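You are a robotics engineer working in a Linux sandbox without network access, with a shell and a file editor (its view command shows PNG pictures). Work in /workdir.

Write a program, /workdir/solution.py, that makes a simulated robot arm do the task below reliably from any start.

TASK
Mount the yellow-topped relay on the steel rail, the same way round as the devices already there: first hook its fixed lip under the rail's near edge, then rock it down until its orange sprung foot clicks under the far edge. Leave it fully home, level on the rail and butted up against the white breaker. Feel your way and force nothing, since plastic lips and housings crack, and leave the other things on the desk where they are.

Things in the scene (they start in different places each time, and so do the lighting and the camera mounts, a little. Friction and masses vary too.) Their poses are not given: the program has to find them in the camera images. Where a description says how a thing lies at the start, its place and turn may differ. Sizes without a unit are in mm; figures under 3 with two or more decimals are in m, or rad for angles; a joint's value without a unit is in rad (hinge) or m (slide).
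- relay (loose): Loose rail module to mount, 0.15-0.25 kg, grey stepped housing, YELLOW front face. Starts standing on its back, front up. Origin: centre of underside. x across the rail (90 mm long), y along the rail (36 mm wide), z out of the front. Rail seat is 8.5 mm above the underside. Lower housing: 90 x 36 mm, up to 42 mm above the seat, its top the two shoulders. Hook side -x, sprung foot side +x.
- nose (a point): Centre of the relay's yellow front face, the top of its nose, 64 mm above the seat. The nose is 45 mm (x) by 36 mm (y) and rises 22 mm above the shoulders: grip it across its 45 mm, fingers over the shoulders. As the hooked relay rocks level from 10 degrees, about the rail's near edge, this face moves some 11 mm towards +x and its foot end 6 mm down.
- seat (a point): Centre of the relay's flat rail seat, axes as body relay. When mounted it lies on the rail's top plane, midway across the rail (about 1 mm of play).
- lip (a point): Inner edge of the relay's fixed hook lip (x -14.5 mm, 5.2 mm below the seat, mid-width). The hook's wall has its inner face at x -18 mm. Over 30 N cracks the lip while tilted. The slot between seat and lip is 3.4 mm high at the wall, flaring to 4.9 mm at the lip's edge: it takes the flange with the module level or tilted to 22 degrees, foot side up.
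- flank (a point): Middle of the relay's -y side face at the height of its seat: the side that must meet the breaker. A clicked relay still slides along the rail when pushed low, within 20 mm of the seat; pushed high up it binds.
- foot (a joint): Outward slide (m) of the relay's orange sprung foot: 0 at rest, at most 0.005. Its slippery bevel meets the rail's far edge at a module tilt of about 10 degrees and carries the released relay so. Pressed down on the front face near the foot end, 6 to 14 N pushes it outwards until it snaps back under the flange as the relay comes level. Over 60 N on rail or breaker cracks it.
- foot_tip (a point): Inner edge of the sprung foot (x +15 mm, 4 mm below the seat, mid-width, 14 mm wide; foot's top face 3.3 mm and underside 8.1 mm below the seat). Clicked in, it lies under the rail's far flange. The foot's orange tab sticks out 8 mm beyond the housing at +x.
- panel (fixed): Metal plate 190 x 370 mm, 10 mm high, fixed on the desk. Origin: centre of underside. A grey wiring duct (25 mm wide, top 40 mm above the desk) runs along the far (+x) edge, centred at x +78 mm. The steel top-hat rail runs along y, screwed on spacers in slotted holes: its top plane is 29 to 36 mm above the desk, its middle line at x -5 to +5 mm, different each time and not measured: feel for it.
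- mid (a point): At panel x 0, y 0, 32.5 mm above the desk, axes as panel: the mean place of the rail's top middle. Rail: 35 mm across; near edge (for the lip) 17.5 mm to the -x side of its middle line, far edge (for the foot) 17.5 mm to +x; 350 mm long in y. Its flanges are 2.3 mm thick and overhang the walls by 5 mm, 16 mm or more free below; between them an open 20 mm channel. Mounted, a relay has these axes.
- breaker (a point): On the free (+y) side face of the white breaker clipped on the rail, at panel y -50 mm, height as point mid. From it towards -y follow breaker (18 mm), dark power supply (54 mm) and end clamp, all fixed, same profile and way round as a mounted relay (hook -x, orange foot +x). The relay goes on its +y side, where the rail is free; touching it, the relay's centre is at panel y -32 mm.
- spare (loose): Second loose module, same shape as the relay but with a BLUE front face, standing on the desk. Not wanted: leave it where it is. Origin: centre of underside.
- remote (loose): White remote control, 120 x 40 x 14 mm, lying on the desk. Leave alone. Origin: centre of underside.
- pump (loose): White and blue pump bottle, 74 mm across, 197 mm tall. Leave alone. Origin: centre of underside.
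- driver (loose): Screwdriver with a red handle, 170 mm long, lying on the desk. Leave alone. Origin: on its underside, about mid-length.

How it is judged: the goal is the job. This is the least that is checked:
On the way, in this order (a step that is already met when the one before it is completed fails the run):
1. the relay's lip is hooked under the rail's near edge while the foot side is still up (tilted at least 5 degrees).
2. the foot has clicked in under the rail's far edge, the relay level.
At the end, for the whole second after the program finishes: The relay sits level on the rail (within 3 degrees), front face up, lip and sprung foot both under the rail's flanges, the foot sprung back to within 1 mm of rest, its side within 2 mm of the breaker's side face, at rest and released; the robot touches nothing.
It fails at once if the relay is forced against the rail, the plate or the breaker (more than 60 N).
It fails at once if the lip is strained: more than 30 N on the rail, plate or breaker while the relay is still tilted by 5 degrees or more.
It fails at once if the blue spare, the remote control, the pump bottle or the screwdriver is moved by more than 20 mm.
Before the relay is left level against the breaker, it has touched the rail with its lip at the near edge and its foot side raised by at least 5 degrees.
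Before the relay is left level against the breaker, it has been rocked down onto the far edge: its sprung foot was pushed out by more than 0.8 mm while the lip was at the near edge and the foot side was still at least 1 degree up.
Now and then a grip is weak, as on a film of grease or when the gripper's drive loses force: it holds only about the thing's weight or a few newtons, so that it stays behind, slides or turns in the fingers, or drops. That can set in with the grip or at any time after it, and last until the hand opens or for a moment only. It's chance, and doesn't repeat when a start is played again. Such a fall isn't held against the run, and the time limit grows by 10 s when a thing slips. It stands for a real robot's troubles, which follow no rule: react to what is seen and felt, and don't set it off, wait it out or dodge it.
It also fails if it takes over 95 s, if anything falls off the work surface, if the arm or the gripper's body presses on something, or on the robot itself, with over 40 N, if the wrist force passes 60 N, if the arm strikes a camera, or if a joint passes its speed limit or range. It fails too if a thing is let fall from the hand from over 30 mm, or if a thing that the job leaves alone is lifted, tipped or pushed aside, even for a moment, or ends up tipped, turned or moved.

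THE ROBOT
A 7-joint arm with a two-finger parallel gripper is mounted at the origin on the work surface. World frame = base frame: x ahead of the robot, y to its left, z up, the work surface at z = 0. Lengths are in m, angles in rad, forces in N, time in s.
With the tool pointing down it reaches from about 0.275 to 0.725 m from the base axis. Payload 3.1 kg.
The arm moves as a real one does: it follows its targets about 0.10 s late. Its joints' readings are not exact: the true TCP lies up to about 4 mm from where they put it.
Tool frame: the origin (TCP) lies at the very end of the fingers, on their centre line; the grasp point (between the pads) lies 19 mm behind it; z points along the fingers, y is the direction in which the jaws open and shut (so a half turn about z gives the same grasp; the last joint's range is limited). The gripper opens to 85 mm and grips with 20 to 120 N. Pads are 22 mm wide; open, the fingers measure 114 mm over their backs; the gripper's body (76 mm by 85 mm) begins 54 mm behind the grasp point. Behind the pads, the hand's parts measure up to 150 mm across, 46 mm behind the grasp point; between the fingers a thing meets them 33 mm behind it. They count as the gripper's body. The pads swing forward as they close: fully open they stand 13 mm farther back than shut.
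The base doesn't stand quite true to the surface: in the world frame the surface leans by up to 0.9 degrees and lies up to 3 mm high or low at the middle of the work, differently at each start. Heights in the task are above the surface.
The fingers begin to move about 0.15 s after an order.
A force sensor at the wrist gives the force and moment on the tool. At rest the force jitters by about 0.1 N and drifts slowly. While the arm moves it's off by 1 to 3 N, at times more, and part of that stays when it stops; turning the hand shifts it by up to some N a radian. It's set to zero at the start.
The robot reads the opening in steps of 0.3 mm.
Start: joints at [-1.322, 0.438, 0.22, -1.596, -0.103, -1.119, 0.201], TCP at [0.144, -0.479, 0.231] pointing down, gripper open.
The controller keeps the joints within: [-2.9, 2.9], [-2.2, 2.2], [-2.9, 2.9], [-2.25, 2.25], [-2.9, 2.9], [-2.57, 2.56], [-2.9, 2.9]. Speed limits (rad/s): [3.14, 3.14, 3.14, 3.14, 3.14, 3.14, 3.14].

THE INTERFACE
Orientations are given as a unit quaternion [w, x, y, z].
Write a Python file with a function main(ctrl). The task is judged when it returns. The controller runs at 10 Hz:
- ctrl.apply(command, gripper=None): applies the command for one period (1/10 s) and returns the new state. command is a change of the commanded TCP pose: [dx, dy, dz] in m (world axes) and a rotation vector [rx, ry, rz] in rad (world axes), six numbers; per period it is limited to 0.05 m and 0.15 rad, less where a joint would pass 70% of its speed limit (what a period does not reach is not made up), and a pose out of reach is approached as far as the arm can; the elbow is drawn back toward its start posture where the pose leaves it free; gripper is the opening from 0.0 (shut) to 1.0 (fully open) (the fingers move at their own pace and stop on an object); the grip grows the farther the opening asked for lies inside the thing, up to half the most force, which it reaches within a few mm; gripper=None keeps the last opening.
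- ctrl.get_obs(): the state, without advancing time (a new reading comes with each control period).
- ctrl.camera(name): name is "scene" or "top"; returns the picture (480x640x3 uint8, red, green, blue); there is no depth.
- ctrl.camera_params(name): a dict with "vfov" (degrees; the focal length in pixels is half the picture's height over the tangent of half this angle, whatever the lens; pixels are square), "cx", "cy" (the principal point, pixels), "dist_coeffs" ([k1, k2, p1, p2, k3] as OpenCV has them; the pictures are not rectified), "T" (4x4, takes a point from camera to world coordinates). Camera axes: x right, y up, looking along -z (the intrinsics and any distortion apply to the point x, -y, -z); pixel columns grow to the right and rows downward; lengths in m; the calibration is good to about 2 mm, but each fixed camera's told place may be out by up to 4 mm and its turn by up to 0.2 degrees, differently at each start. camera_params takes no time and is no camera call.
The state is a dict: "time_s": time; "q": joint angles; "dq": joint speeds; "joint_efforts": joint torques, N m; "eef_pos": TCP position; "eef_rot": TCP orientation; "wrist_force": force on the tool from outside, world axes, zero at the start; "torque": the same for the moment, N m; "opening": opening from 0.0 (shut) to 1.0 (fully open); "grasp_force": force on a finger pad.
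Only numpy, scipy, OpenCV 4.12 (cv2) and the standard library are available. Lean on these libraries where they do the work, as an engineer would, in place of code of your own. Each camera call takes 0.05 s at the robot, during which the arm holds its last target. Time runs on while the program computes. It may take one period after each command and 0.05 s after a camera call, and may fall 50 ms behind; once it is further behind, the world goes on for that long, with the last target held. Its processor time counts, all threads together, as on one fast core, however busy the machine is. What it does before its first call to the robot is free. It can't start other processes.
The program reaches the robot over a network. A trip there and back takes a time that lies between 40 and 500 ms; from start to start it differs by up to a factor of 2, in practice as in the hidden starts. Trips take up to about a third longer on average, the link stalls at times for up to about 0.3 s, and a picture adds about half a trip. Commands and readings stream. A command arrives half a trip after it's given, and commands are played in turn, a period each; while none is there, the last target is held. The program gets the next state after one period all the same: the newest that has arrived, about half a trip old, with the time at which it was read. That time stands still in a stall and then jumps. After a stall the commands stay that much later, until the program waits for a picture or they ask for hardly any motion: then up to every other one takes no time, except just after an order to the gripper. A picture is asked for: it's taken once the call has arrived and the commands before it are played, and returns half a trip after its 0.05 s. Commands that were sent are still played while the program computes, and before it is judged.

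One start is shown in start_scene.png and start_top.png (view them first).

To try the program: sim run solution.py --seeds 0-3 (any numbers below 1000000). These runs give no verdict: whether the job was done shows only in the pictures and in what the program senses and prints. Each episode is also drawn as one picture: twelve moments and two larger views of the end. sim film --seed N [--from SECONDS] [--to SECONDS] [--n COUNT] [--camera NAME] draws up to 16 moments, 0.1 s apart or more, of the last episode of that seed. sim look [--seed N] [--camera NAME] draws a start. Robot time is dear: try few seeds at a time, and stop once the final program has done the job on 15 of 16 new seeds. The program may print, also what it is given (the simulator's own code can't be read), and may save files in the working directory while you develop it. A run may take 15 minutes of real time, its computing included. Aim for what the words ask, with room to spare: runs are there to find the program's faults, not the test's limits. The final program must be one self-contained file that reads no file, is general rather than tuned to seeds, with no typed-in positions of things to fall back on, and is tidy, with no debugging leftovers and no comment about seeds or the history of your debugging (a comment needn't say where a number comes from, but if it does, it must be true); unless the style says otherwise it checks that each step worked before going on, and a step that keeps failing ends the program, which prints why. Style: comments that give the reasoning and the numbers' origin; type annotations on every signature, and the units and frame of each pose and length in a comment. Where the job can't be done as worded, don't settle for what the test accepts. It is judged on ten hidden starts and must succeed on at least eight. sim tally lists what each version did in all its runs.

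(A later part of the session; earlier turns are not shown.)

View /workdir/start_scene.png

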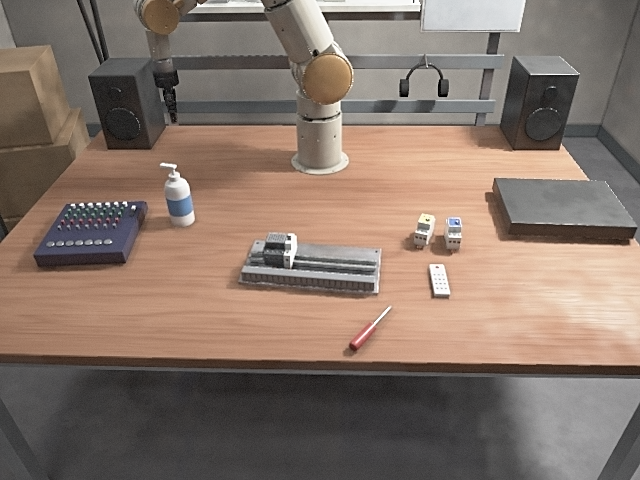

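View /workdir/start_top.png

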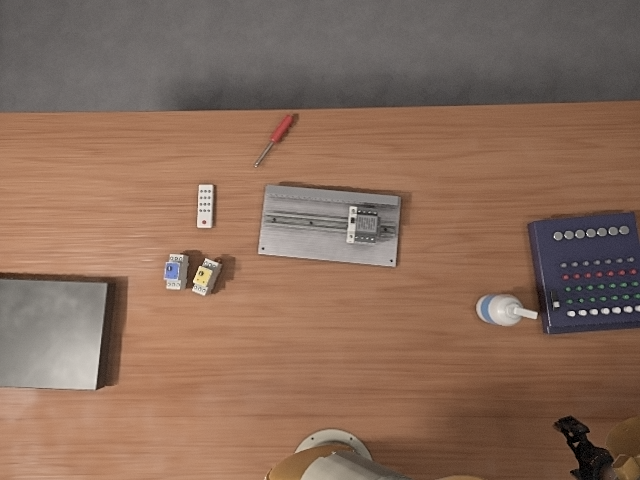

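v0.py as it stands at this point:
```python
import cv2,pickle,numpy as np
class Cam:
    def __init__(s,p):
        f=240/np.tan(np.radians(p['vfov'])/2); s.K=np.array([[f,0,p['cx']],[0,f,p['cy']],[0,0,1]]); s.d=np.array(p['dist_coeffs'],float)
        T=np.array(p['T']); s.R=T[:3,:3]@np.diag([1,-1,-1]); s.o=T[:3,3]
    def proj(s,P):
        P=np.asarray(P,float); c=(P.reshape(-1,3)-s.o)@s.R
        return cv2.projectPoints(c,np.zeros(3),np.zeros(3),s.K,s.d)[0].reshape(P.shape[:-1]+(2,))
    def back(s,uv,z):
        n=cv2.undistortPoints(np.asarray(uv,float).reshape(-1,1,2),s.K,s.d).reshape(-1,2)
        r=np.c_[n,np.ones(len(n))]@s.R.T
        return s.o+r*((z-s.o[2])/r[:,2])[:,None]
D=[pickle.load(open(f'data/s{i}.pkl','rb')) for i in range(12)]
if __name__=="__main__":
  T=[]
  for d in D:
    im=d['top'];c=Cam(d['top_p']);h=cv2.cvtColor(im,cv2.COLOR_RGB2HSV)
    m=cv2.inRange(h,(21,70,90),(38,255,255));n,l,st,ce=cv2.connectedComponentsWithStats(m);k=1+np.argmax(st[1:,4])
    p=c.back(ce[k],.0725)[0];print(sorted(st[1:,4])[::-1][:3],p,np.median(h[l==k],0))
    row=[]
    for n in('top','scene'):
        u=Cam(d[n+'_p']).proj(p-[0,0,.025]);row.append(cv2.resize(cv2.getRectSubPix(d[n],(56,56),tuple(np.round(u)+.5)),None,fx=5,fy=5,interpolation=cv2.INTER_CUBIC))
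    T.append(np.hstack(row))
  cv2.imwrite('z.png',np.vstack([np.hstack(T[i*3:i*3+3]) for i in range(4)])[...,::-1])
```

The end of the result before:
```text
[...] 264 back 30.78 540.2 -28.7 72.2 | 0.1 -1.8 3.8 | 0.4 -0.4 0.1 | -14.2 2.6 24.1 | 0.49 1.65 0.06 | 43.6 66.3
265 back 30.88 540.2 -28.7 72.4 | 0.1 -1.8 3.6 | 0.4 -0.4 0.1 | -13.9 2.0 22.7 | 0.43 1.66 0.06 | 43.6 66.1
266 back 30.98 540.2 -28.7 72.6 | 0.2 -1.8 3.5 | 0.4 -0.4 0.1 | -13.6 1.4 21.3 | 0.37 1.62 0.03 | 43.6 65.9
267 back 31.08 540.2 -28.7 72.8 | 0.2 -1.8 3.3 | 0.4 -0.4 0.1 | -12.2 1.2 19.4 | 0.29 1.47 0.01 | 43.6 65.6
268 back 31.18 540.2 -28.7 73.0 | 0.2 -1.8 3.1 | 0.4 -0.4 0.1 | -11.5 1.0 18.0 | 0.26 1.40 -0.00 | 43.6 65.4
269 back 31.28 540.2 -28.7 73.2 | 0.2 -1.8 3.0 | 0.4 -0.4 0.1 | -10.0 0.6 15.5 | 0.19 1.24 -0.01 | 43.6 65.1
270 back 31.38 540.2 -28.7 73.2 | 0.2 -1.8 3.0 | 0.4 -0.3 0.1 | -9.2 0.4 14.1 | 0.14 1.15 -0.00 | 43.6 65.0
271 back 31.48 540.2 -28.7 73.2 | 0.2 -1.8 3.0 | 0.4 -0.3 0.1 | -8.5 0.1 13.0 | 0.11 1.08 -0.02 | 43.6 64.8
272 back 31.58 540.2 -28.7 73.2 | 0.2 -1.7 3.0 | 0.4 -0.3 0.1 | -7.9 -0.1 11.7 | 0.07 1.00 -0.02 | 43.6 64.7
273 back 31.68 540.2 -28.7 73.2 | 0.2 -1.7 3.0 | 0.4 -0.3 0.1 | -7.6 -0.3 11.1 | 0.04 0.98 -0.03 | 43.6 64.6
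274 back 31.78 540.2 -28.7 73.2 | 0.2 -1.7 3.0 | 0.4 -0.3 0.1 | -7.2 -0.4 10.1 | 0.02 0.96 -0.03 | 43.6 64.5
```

```bash
cd /workdir; python3 - <<'E'
import pickle,numpy as np,cv2
L,P,C=pickle.load(open('data/log.pkl','rb'))
f=lambda a,w=6,p=1:' '.join(f'{x:{w}.{p}f}' for x in a)
for a,b in((90,128),(180,208),(240,275)):
  q0=L[a]['q'];print(q0)
  for i in range(a,b): o=L[i];print(i,f((o['q']-q0)[[0,1,2,3,5]]*1e3),'|',f(o['joint_efforts'][[0,1,2,3,5]]),'|',f(o['wrist_force']))
from v0 import Cam
rows=[]
for n in('top','scene'):
  rows.append(np.hstack([cv2.resize(cv2.getRectSubPix(p[n],(110,130),tuple(Cam(C[n]).proj(L[p['i']-1]['eef_pos']))),None,fx=3.3,fy=3.3,interpolation=cv2.INTER_CUBIC) for p in P]))
cv2.imwrite('z.png',np.vstack(rows)[...,::-1])
E
cp data/log.pkl data/p1.pkl
```

View /workdir/z.png

View /workdir/pics/film_13_0.png

```text
[ 0.30980879  0.84777784  0.30956929 -1.45570104 -0.30072738 -0.87699825
 -0.11391808]
90    0.0    0.0    0.0    0.0    0.0 |   15.7  -60.2  -12.4   26.9    3.3 |   -0.9   -1.1   -0.1
91    1.4    1.4   -2.1    0.8    1.1 |   15.7  -60.3  -12.4   26.9    3.3 |   -1.0   -1.1    0.1
92    2.7    2.8   -4.2    1.6    2.3 |   15.7  -60.3  -12.5   26.9    3.3 |   -1.0   -1.3   -0.2
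93    3.9    4.1   -6.2    2.3    3.4 |   15.7  -60.4  -12.5   26.8    3.3 |   -1.0   -0.7   -0.1
94    5.2    5.5   -8.1    3.0    4.6 |   15.7  -60.5  -12.6   26.8    3.3 |   -1.3   -1.0   -0.2
95    6.3    6.4   -9.8    3.8    5.2 |   15.7  -59.2  -12.8   26.3    3.6 |   -2.3   -1.0    3.7
96    7.7    7.1  -11.7    4.9    5.3 |   15.0  -55.0  -12.8   25.6    4.2 |   -4.6   -1.1   11.7
97    8.9    7.6  -13.4    5.9    5.5 |   14.6  -52.1  -12.9   25.0    4.8 |   -6.4   -1.3   18.2
98   10.2    8.2  -15.1    6.8    5.6 |   14.2  -49.3  -13.0   24.5    5.3 |   -7.7   -1.3   23.8
99   11.3    8.7  -16.7    7.7    5.8 |   13.7  -47.9  -12.9   24.0    5.8 |   -9.5   -1.4   29.0
100   12.3    9.0  -18.1    8.5    5.8 |   13.8  -46.9  -13.0   24.0    5.9 |   -9.4   -1.5   29.2
101   13.1    9.3  -19.4    9.1    5.8 |   13.9  -47.0  -13.0   24.1    5.9 |   -9.4   -1.6   28.9
102   13.9    9.6  -20.6    9.8    5.8 |   13.9  -47.0  -13.0   24.1    5.9 |   -9.6   -1.5   28.8
103   14.7    9.8  -21.8   10.4    5.8 |   13.9  -47.1  -13.0   24.1    5.8 |   -9.4   -1.3   29.0
104   15.4   10.1  -23.0   11.0    5.8 |   13.9  -47.1  -13.0   24.1    5.8 |   -9.3   -1.4   29.2
105   16.1   10.3  -24.1   11.6    5.8 |   13.9  -47.1  -13.1   24.1    5.8 |   -9.6   -1.3   29.0
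106   16.8   10.6  -25.1   12.1    5.8 |   13.9  -47.1  -13.1   24.1    5.8 |   -9.5   -1.3   29.1
107   17.4   10.8  -26.1   12.7    5.8 |   13.8  -48.3  -13.0   24.2    5.5 |   -9.5   -1.5   28.9
108   17.9   10.9  -27.0   13.1    5.9 |   14.1  -52.8  -12.9   24.6    4.7 |   -9.2   -1.7   26.3
109   18.3   11.1  -27.8   13.5    5.9 |   14.3  -57.1  -12.8   24.9    3.7 |   -8.5   -2.0   24.4
110   18.7   11.2  -28.6   13.9    6.0 |   14.5  -61.0  -12.7   25.2    2.8 |   -8.2   -2.1   22.4
111   19.1   11.3  -29.4   14.4    6.0 |   14.7  -65.6  -12.6   25.6    1.7 |   -7.6   -2.3   20.5
112   19.5   11.4  -30.1   14.8    6.1 |   14.9  -69.9  -12.5   25.9    0.7 |   -7.3   -2.4   18.8
113   19.8   11.5  -30.7   15.2    6.2 |   15.1  -74.3  -12.4   26.1   -0.2 |   -6.7   -2.5   16.8
114   20.1   11.7  -31.4   15.7    6.6 |   15.2  -78.7  -12.3   26.3   -1.2 |   -5.2   -2.4   13.3
115   20.4   11.8  -31.9   16.2    6.6 |   15.6  -83.1  -12.3   26.4   -2.2 |   -5.2   -2.4   11.9
116   20.6   12.0  -32.5   16.6    6.1 |   15.8  -87.6  -12.2   26.5   -2.1 |   -3.7   -2.3    8.7
117   20.9   12.1  -33.0   17.1    5.7 |   16.0  -92.1  -12.2   26.6   -2.5 |   -2.7   -2.3    6.2
118   21.1   12.3  -33.5   17.5    5.2 |   16.3  -99.9  -12.1   26.7   -3.1 |   -1.4   -2.1    3.5
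119   21.4   12.4  -33.6   18.1    3.2 |   16.3 -118.6  -12.8   26.3   -3.5 |   -0.9   -1.1    0.5
120   21.9   11.4  -33.6   18.1    0.1 |   15.4 -119.7  -13.5   27.8   -3.1 |   -1.5   -0.8   -0.1
121   22.2    8.5  -34.2   18.6   -1.6 |   15.6 -113.2  -13.0   27.0   -3.2 |   -1.3   -0.6    0.1
122   22.5    6.8  -34.8   19.4   -2.4 |   15.7 -113.1  -13.0   26.5   -3.3 |   -0.9   -0.8   -0.1
123   22.8    6.4  -35.3   19.5   -2.9 |   15.7 -115.0  -13.1   27.1   -3.2 |   -1.1   -1.0    0.0
124   23.1    6.3  -35.8   19.7   -3.2 |   15.7 -115.4  -13.1   27.1   -3.2 |   -1.0   -0.8   -0.1
125   23.4    6.2  -36.3   20.0   -3.3 |   15.7 -115.3  -13.1   27.0   -3.3 |   -1.0   -1.2   -0.5
126   23.7    6.2  -36.8   20.3   -3.5 |   15.7 -115.2  -13.1   27.0   -3.3 |   -0.8   -0.9    0.1
127   24.0    6.2  -37.3   20.5   -3.5 |   15.7 -114.7  -13.1   27.0   -3.3 |   -1.1   -1.2   -0.3
[ 0.03883883  0.55216665  0.06832182 -1.94921727 -0.30260916 -0.38550213
 -1.00008176]
180    0.0    0.0    0.0    0.0    0.0 |   16.2  -36.3  -15.2    7.5    4.4 |   -0.6   -1.1   -3.2
181    9.9   18.3  -12.8   -1.2   20.2 |   15.8  -39.1  -15.2    7.1    4.3 |   -1.3   -1.4   -2.5
182   18.9   35.4  -24.6   -1.8   38.6 |   15.4  -42.5  -15.2    6.9    4.2 |   -0.7   -1.3   -3.2
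183   26.6   50.0  -34.9   -1.7   53.8 |   15.0  -46.2  -15.1    8.1    4.0 |   -1.0   -1.0   -2.8
184   32.7   60.4  -43.0   -1.7   63.9 |   14.5  -49.9  -15.0   12.7    3.9 |   -0.1   -1.3   -2.3
185   36.8   65.5  -48.4   -1.7   67.9 |   14.9  -48.0  -15.5   21.1    4.0 |   -0.7   -1.3   -2.5
186   39.6   66.7  -52.1   -1.0   68.1 |   15.7  -42.1  -16.1   26.6    3.9 |   -1.6   -1.2   -3.1
187   42.1   67.3  -55.3    3.3   68.3 |   15.9  -40.0  -16.3   23.4    3.2 |   -0.8   -0.5   -2.0
188   44.6   68.5  -58.4    6.9   68.3 |   15.9  -40.9  -16.4   23.4    2.1 |   -0.9   -0.9   -2.8
189   47.0   69.9  -61.4    9.4   68.3 |   15.9  -41.6  -16.4   24.0    0.8 |   -0.9   -1.0   -2.9
190   49.4   71.1  -64.4   11.8   68.3 |   15.9  -41.7  -16.5   24.0   -0.8 |   -0.8   -1.1   -2.9
191   51.6   72.2  -67.2   14.1   68.3 |   15.8  -41.6  -16.5   23.9   -2.6 |   -0.7   -1.0   -2.8
192   53.7   73.2  -69.7   16.1   66.7 |   15.8  -41.6  -16.6   23.8   -2.2 |   -0.9   -1.0   -2.5
193   60.2   76.3  -78.0   22.3   62.5 |   14.0  -43.5  -16.1   23.3   -2.3 |   -0.8   -1.1   -2.5
194   60.2   76.3  -78.0   22.3   62.5 |   13.8  -43.7  -16.1   23.3   -2.3 |   -0.9   -0.9   -2.5
195   60.2   76.3  -78.0   22.3   62.5 |   18.7  -37.6  -18.5   25.3   -2.1 |   -0.5   -0.7   -2.5
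196   61.4   77.4  -80.1   23.3   62.5 |   16.6  -40.4  -16.6   24.3   -1.6 |   -1.1   -1.4   -2.3
197   63.7   79.6  -83.0   25.2   62.5 |   15.9  -41.9  -16.8   23.8   -0.8 |   -1.0   -1.1   -2.5
198   65.9   81.5  -85.5   26.6   62.5 |   15.7  -42.2  -17.0   24.0    0.3 |   -0.9   -0.9   -2.7
199   67.9   83.3  -88.0   28.1   62.5 |   15.8  -42.1  -17.0   24.0    1.5 |   -0.8   -0.9   -2.6
200   69.6   84.8  -90.2   29.4   62.5 |   15.8  -42.1  -17.0   23.9    2.9 |   -0.8   -1.3   -2.5
201   71.5   86.6  -92.7   30.8   62.5 |   15.8  -42.2  -17.1   23.9    4.8 |   -0.6   -1.1   -2.5
202   73.2   88.3  -95.0   32.1   64.4 |   15.9  -42.4  -17.1   24.0    4.2 |   -1.1   -1.4   -2.3
203   74.7   89.8  -96.9   33.3   65.5 |   15.8  -42.3  -17.2   23.8    4.3 |   -0.8   -1.2   -2.4
204   76.3   91.4  -99.1   34.5   66.5 |   15.8  -42.4  -17.2   23.9    4.3 |   -0.9   -1.1   -2.5
205   78.0   93.2 -101.3   35.8   67.5 |   15.8  -42.5  -17.3   23.8    4.3 |   -0.8   -1.4   -2.6
206   79.5   94.8 -103.3   36.9   68.3 |   15.8  -42.6  -17.3   23.8    4.3 |   -0.5   -1.0   -3.1
207   81.0   96.3 -105.2   38.0   69.0 |   15.8  -42.7  -17.4   23.8    4.3 |   -0.8   -1.1   -2.5
[ 0.14880207  0.69040967 -0.07622589 -1.88975761 -0.10022859 -0.29410784
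 -1.1684378 ]
240    0.0    0.0    0.0    0.0    0.0 |   15.9  -45.0  -18.5   23.3    4.4 |   -1.1   -0.9   -2.5
241    0.6    1.3   -0.7    0.7    0.9 |   15.7  -44.9  -18.5   23.0    4.3 |   -0.7   -0.9   -2.4
242    1.1    2.4   -1.5    0.9    1.5 |   15.7  -44.8  -18.5   23.2    4.4 |   -1.1   -1.1   -2.4
243    1.7    3.3   -2.3    1.3    2.3 |   15.6  -43.5  -18.2   23.0    4.4 |   -1.9   -0.5    0.7
244    2.4    4.1   -3.3    1.8    2.9 |   15.2  -41.5  -17.8   22.9    4.6 |   -4.6    0.1    6.1
245    3.0    4.7   -4.1    2.2    3.2 |   14.7  -39.2  -17.4   22.7    4.9 |   -7.4    1.2   12.0
246    3.7    5.2   -5.1    2.6    3.5 |   14.1  -36.5  -16.9   22.6    5.2 |  -10.1    2.5   19.0
247    4.4    5.7   -5.9    2.9    3.7 |   13.6  -34.3  -16.5   22.6    5.5 |  -12.5    3.8   24.4
248    5.1    6.2   -6.9    3.3    4.0 |   13.1  -32.1  -16.0   22.5    5.8 |  -15.6    4.9   30.8
249    5.7    6.5   -7.6    3.7    4.0 |   12.7  -31.3  -15.8   22.5    5.9 |  -16.8    5.2   33.1
250    6.1    6.7   -8.2    4.1    4.0 |   12.9  -31.1  -15.9   22.7    5.7 |  -16.5    5.3   32.8
251    6.5    7.0   -8.7    4.4    3.9 |   12.9  -31.2  -15.8   22.8    5.5 |  -16.4    5.2   33.1
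252    6.8    7.2   -9.2    4.8    3.8 |   12.9  -31.2  -15.8   22.9    5.3 |  -17.1    5.2   33.1
253    7.2    7.4   -9.8    5.1    3.8 |   12.9  -31.1  -15.8   23.0    5.1 |  -17.5    5.5   33.1
254    7.5    7.5  -10.2    5.4    3.7 |   12.9  -31.1  -15.8   23.1    4.9 |  -17.6    5.3   33.3
255    9.0    8.3  -12.2    6.7    3.5 |   12.8  -31.1  -15.6   23.5    4.2 |  -18.7    5.4   34.2
256    9.0    8.3  -12.2    6.7    3.5 |   12.8  -31.1  -15.6   23.5    4.2 |  -18.3    5.6   34.4
257    9.0    8.3  -12.2    6.7    3.5 |   13.3  -31.9  -16.0   23.9    4.1 |  -18.5    5.5   34.3
258    9.0    8.3  -12.3    6.7    3.5 |   14.2  -33.4  -16.8   24.6    3.7 |  -18.7    5.1   34.3
259    9.0    8.3  -12.3    6.7    3.5 |   14.2  -33.4  -16.8   24.6    3.7 |  -18.7    5.1   34.3
260    8.9    8.6  -13.0    7.6    3.6 |   16.1  -37.2  -15.9   23.7    2.4 |  -16.6    4.7   29.1
261    8.9    8.6  -13.1    7.8    3.7 |   16.0  -37.3  -16.0   23.6    2.3 |  -16.0    4.4   28.7
262    9.0    8.7  -13.3    7.9    3.7 |   13.9  -39.4  -16.0   23.8    1.8 |  -15.6    3.6   27.4
263    9.4    8.8  -13.7    8.1    3.7 |   14.0  -41.6  -15.6   23.9    1.2 |  -14.8    2.7   25.4
264    9.6    8.9  -14.0    8.3    3.7 |   14.3  -43.7  -15.7   24.1    0.6 |  -14.2    2.6   24.1
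265    9.8    8.9  -14.2    8.5    3.7 |   14.4  -45.9  -15.7   24.3   -0.1 |  -13.9    2.0   22.7
266    9.8    9.0  -14.4    8.8    3.7 |   14.7  -48.0  -15.7   24.2   -0.6 |  -13.6    1.4   21.3
267   10.0    9.1  -14.6    9.2    3.3 |   14.8  -50.4  -15.9   24.2   -0.5 |  -12.2    1.2   19.4
268   10.1    9.1  -14.8    9.5    2.8 |   15.2  -54.2  -16.3   24.3   -0.8 |  -11.5    1.0   18.0
269   10.3    9.2  -15.1   10.1    2.2 |   15.0  -57.6  -16.1   23.7   -0.9 |  -10.0    0.6   15.5
270   10.4    9.3  -15.2   10.5    1.7 |   15.2  -59.9  -16.3   23.8   -1.0 |   -9.2    0.4   14.1
271   10.5    9.3  -15.3   10.7    1.4 |   15.3  -62.1  -16.5   23.7   -1.1 |   -8.5    0.1   13.0
272   10.6    9.4  -15.5   11.1    0.9 |   15.4  -64.6  -16.6   23.6   -1.2 |   -7.9   -0.1   11.7
273   10.7    9.4  -15.6   11.3    0.7 |   15.5  -64.0  -16.6   23.6   -1.3 |   -7.6   -0.3   11.1
274   10.8    9.5  -15.7   11.4    0.7 |   15.5  -63.4  -16.7   23.6   -1.3 |   -7.2   -0.4   10.1
```

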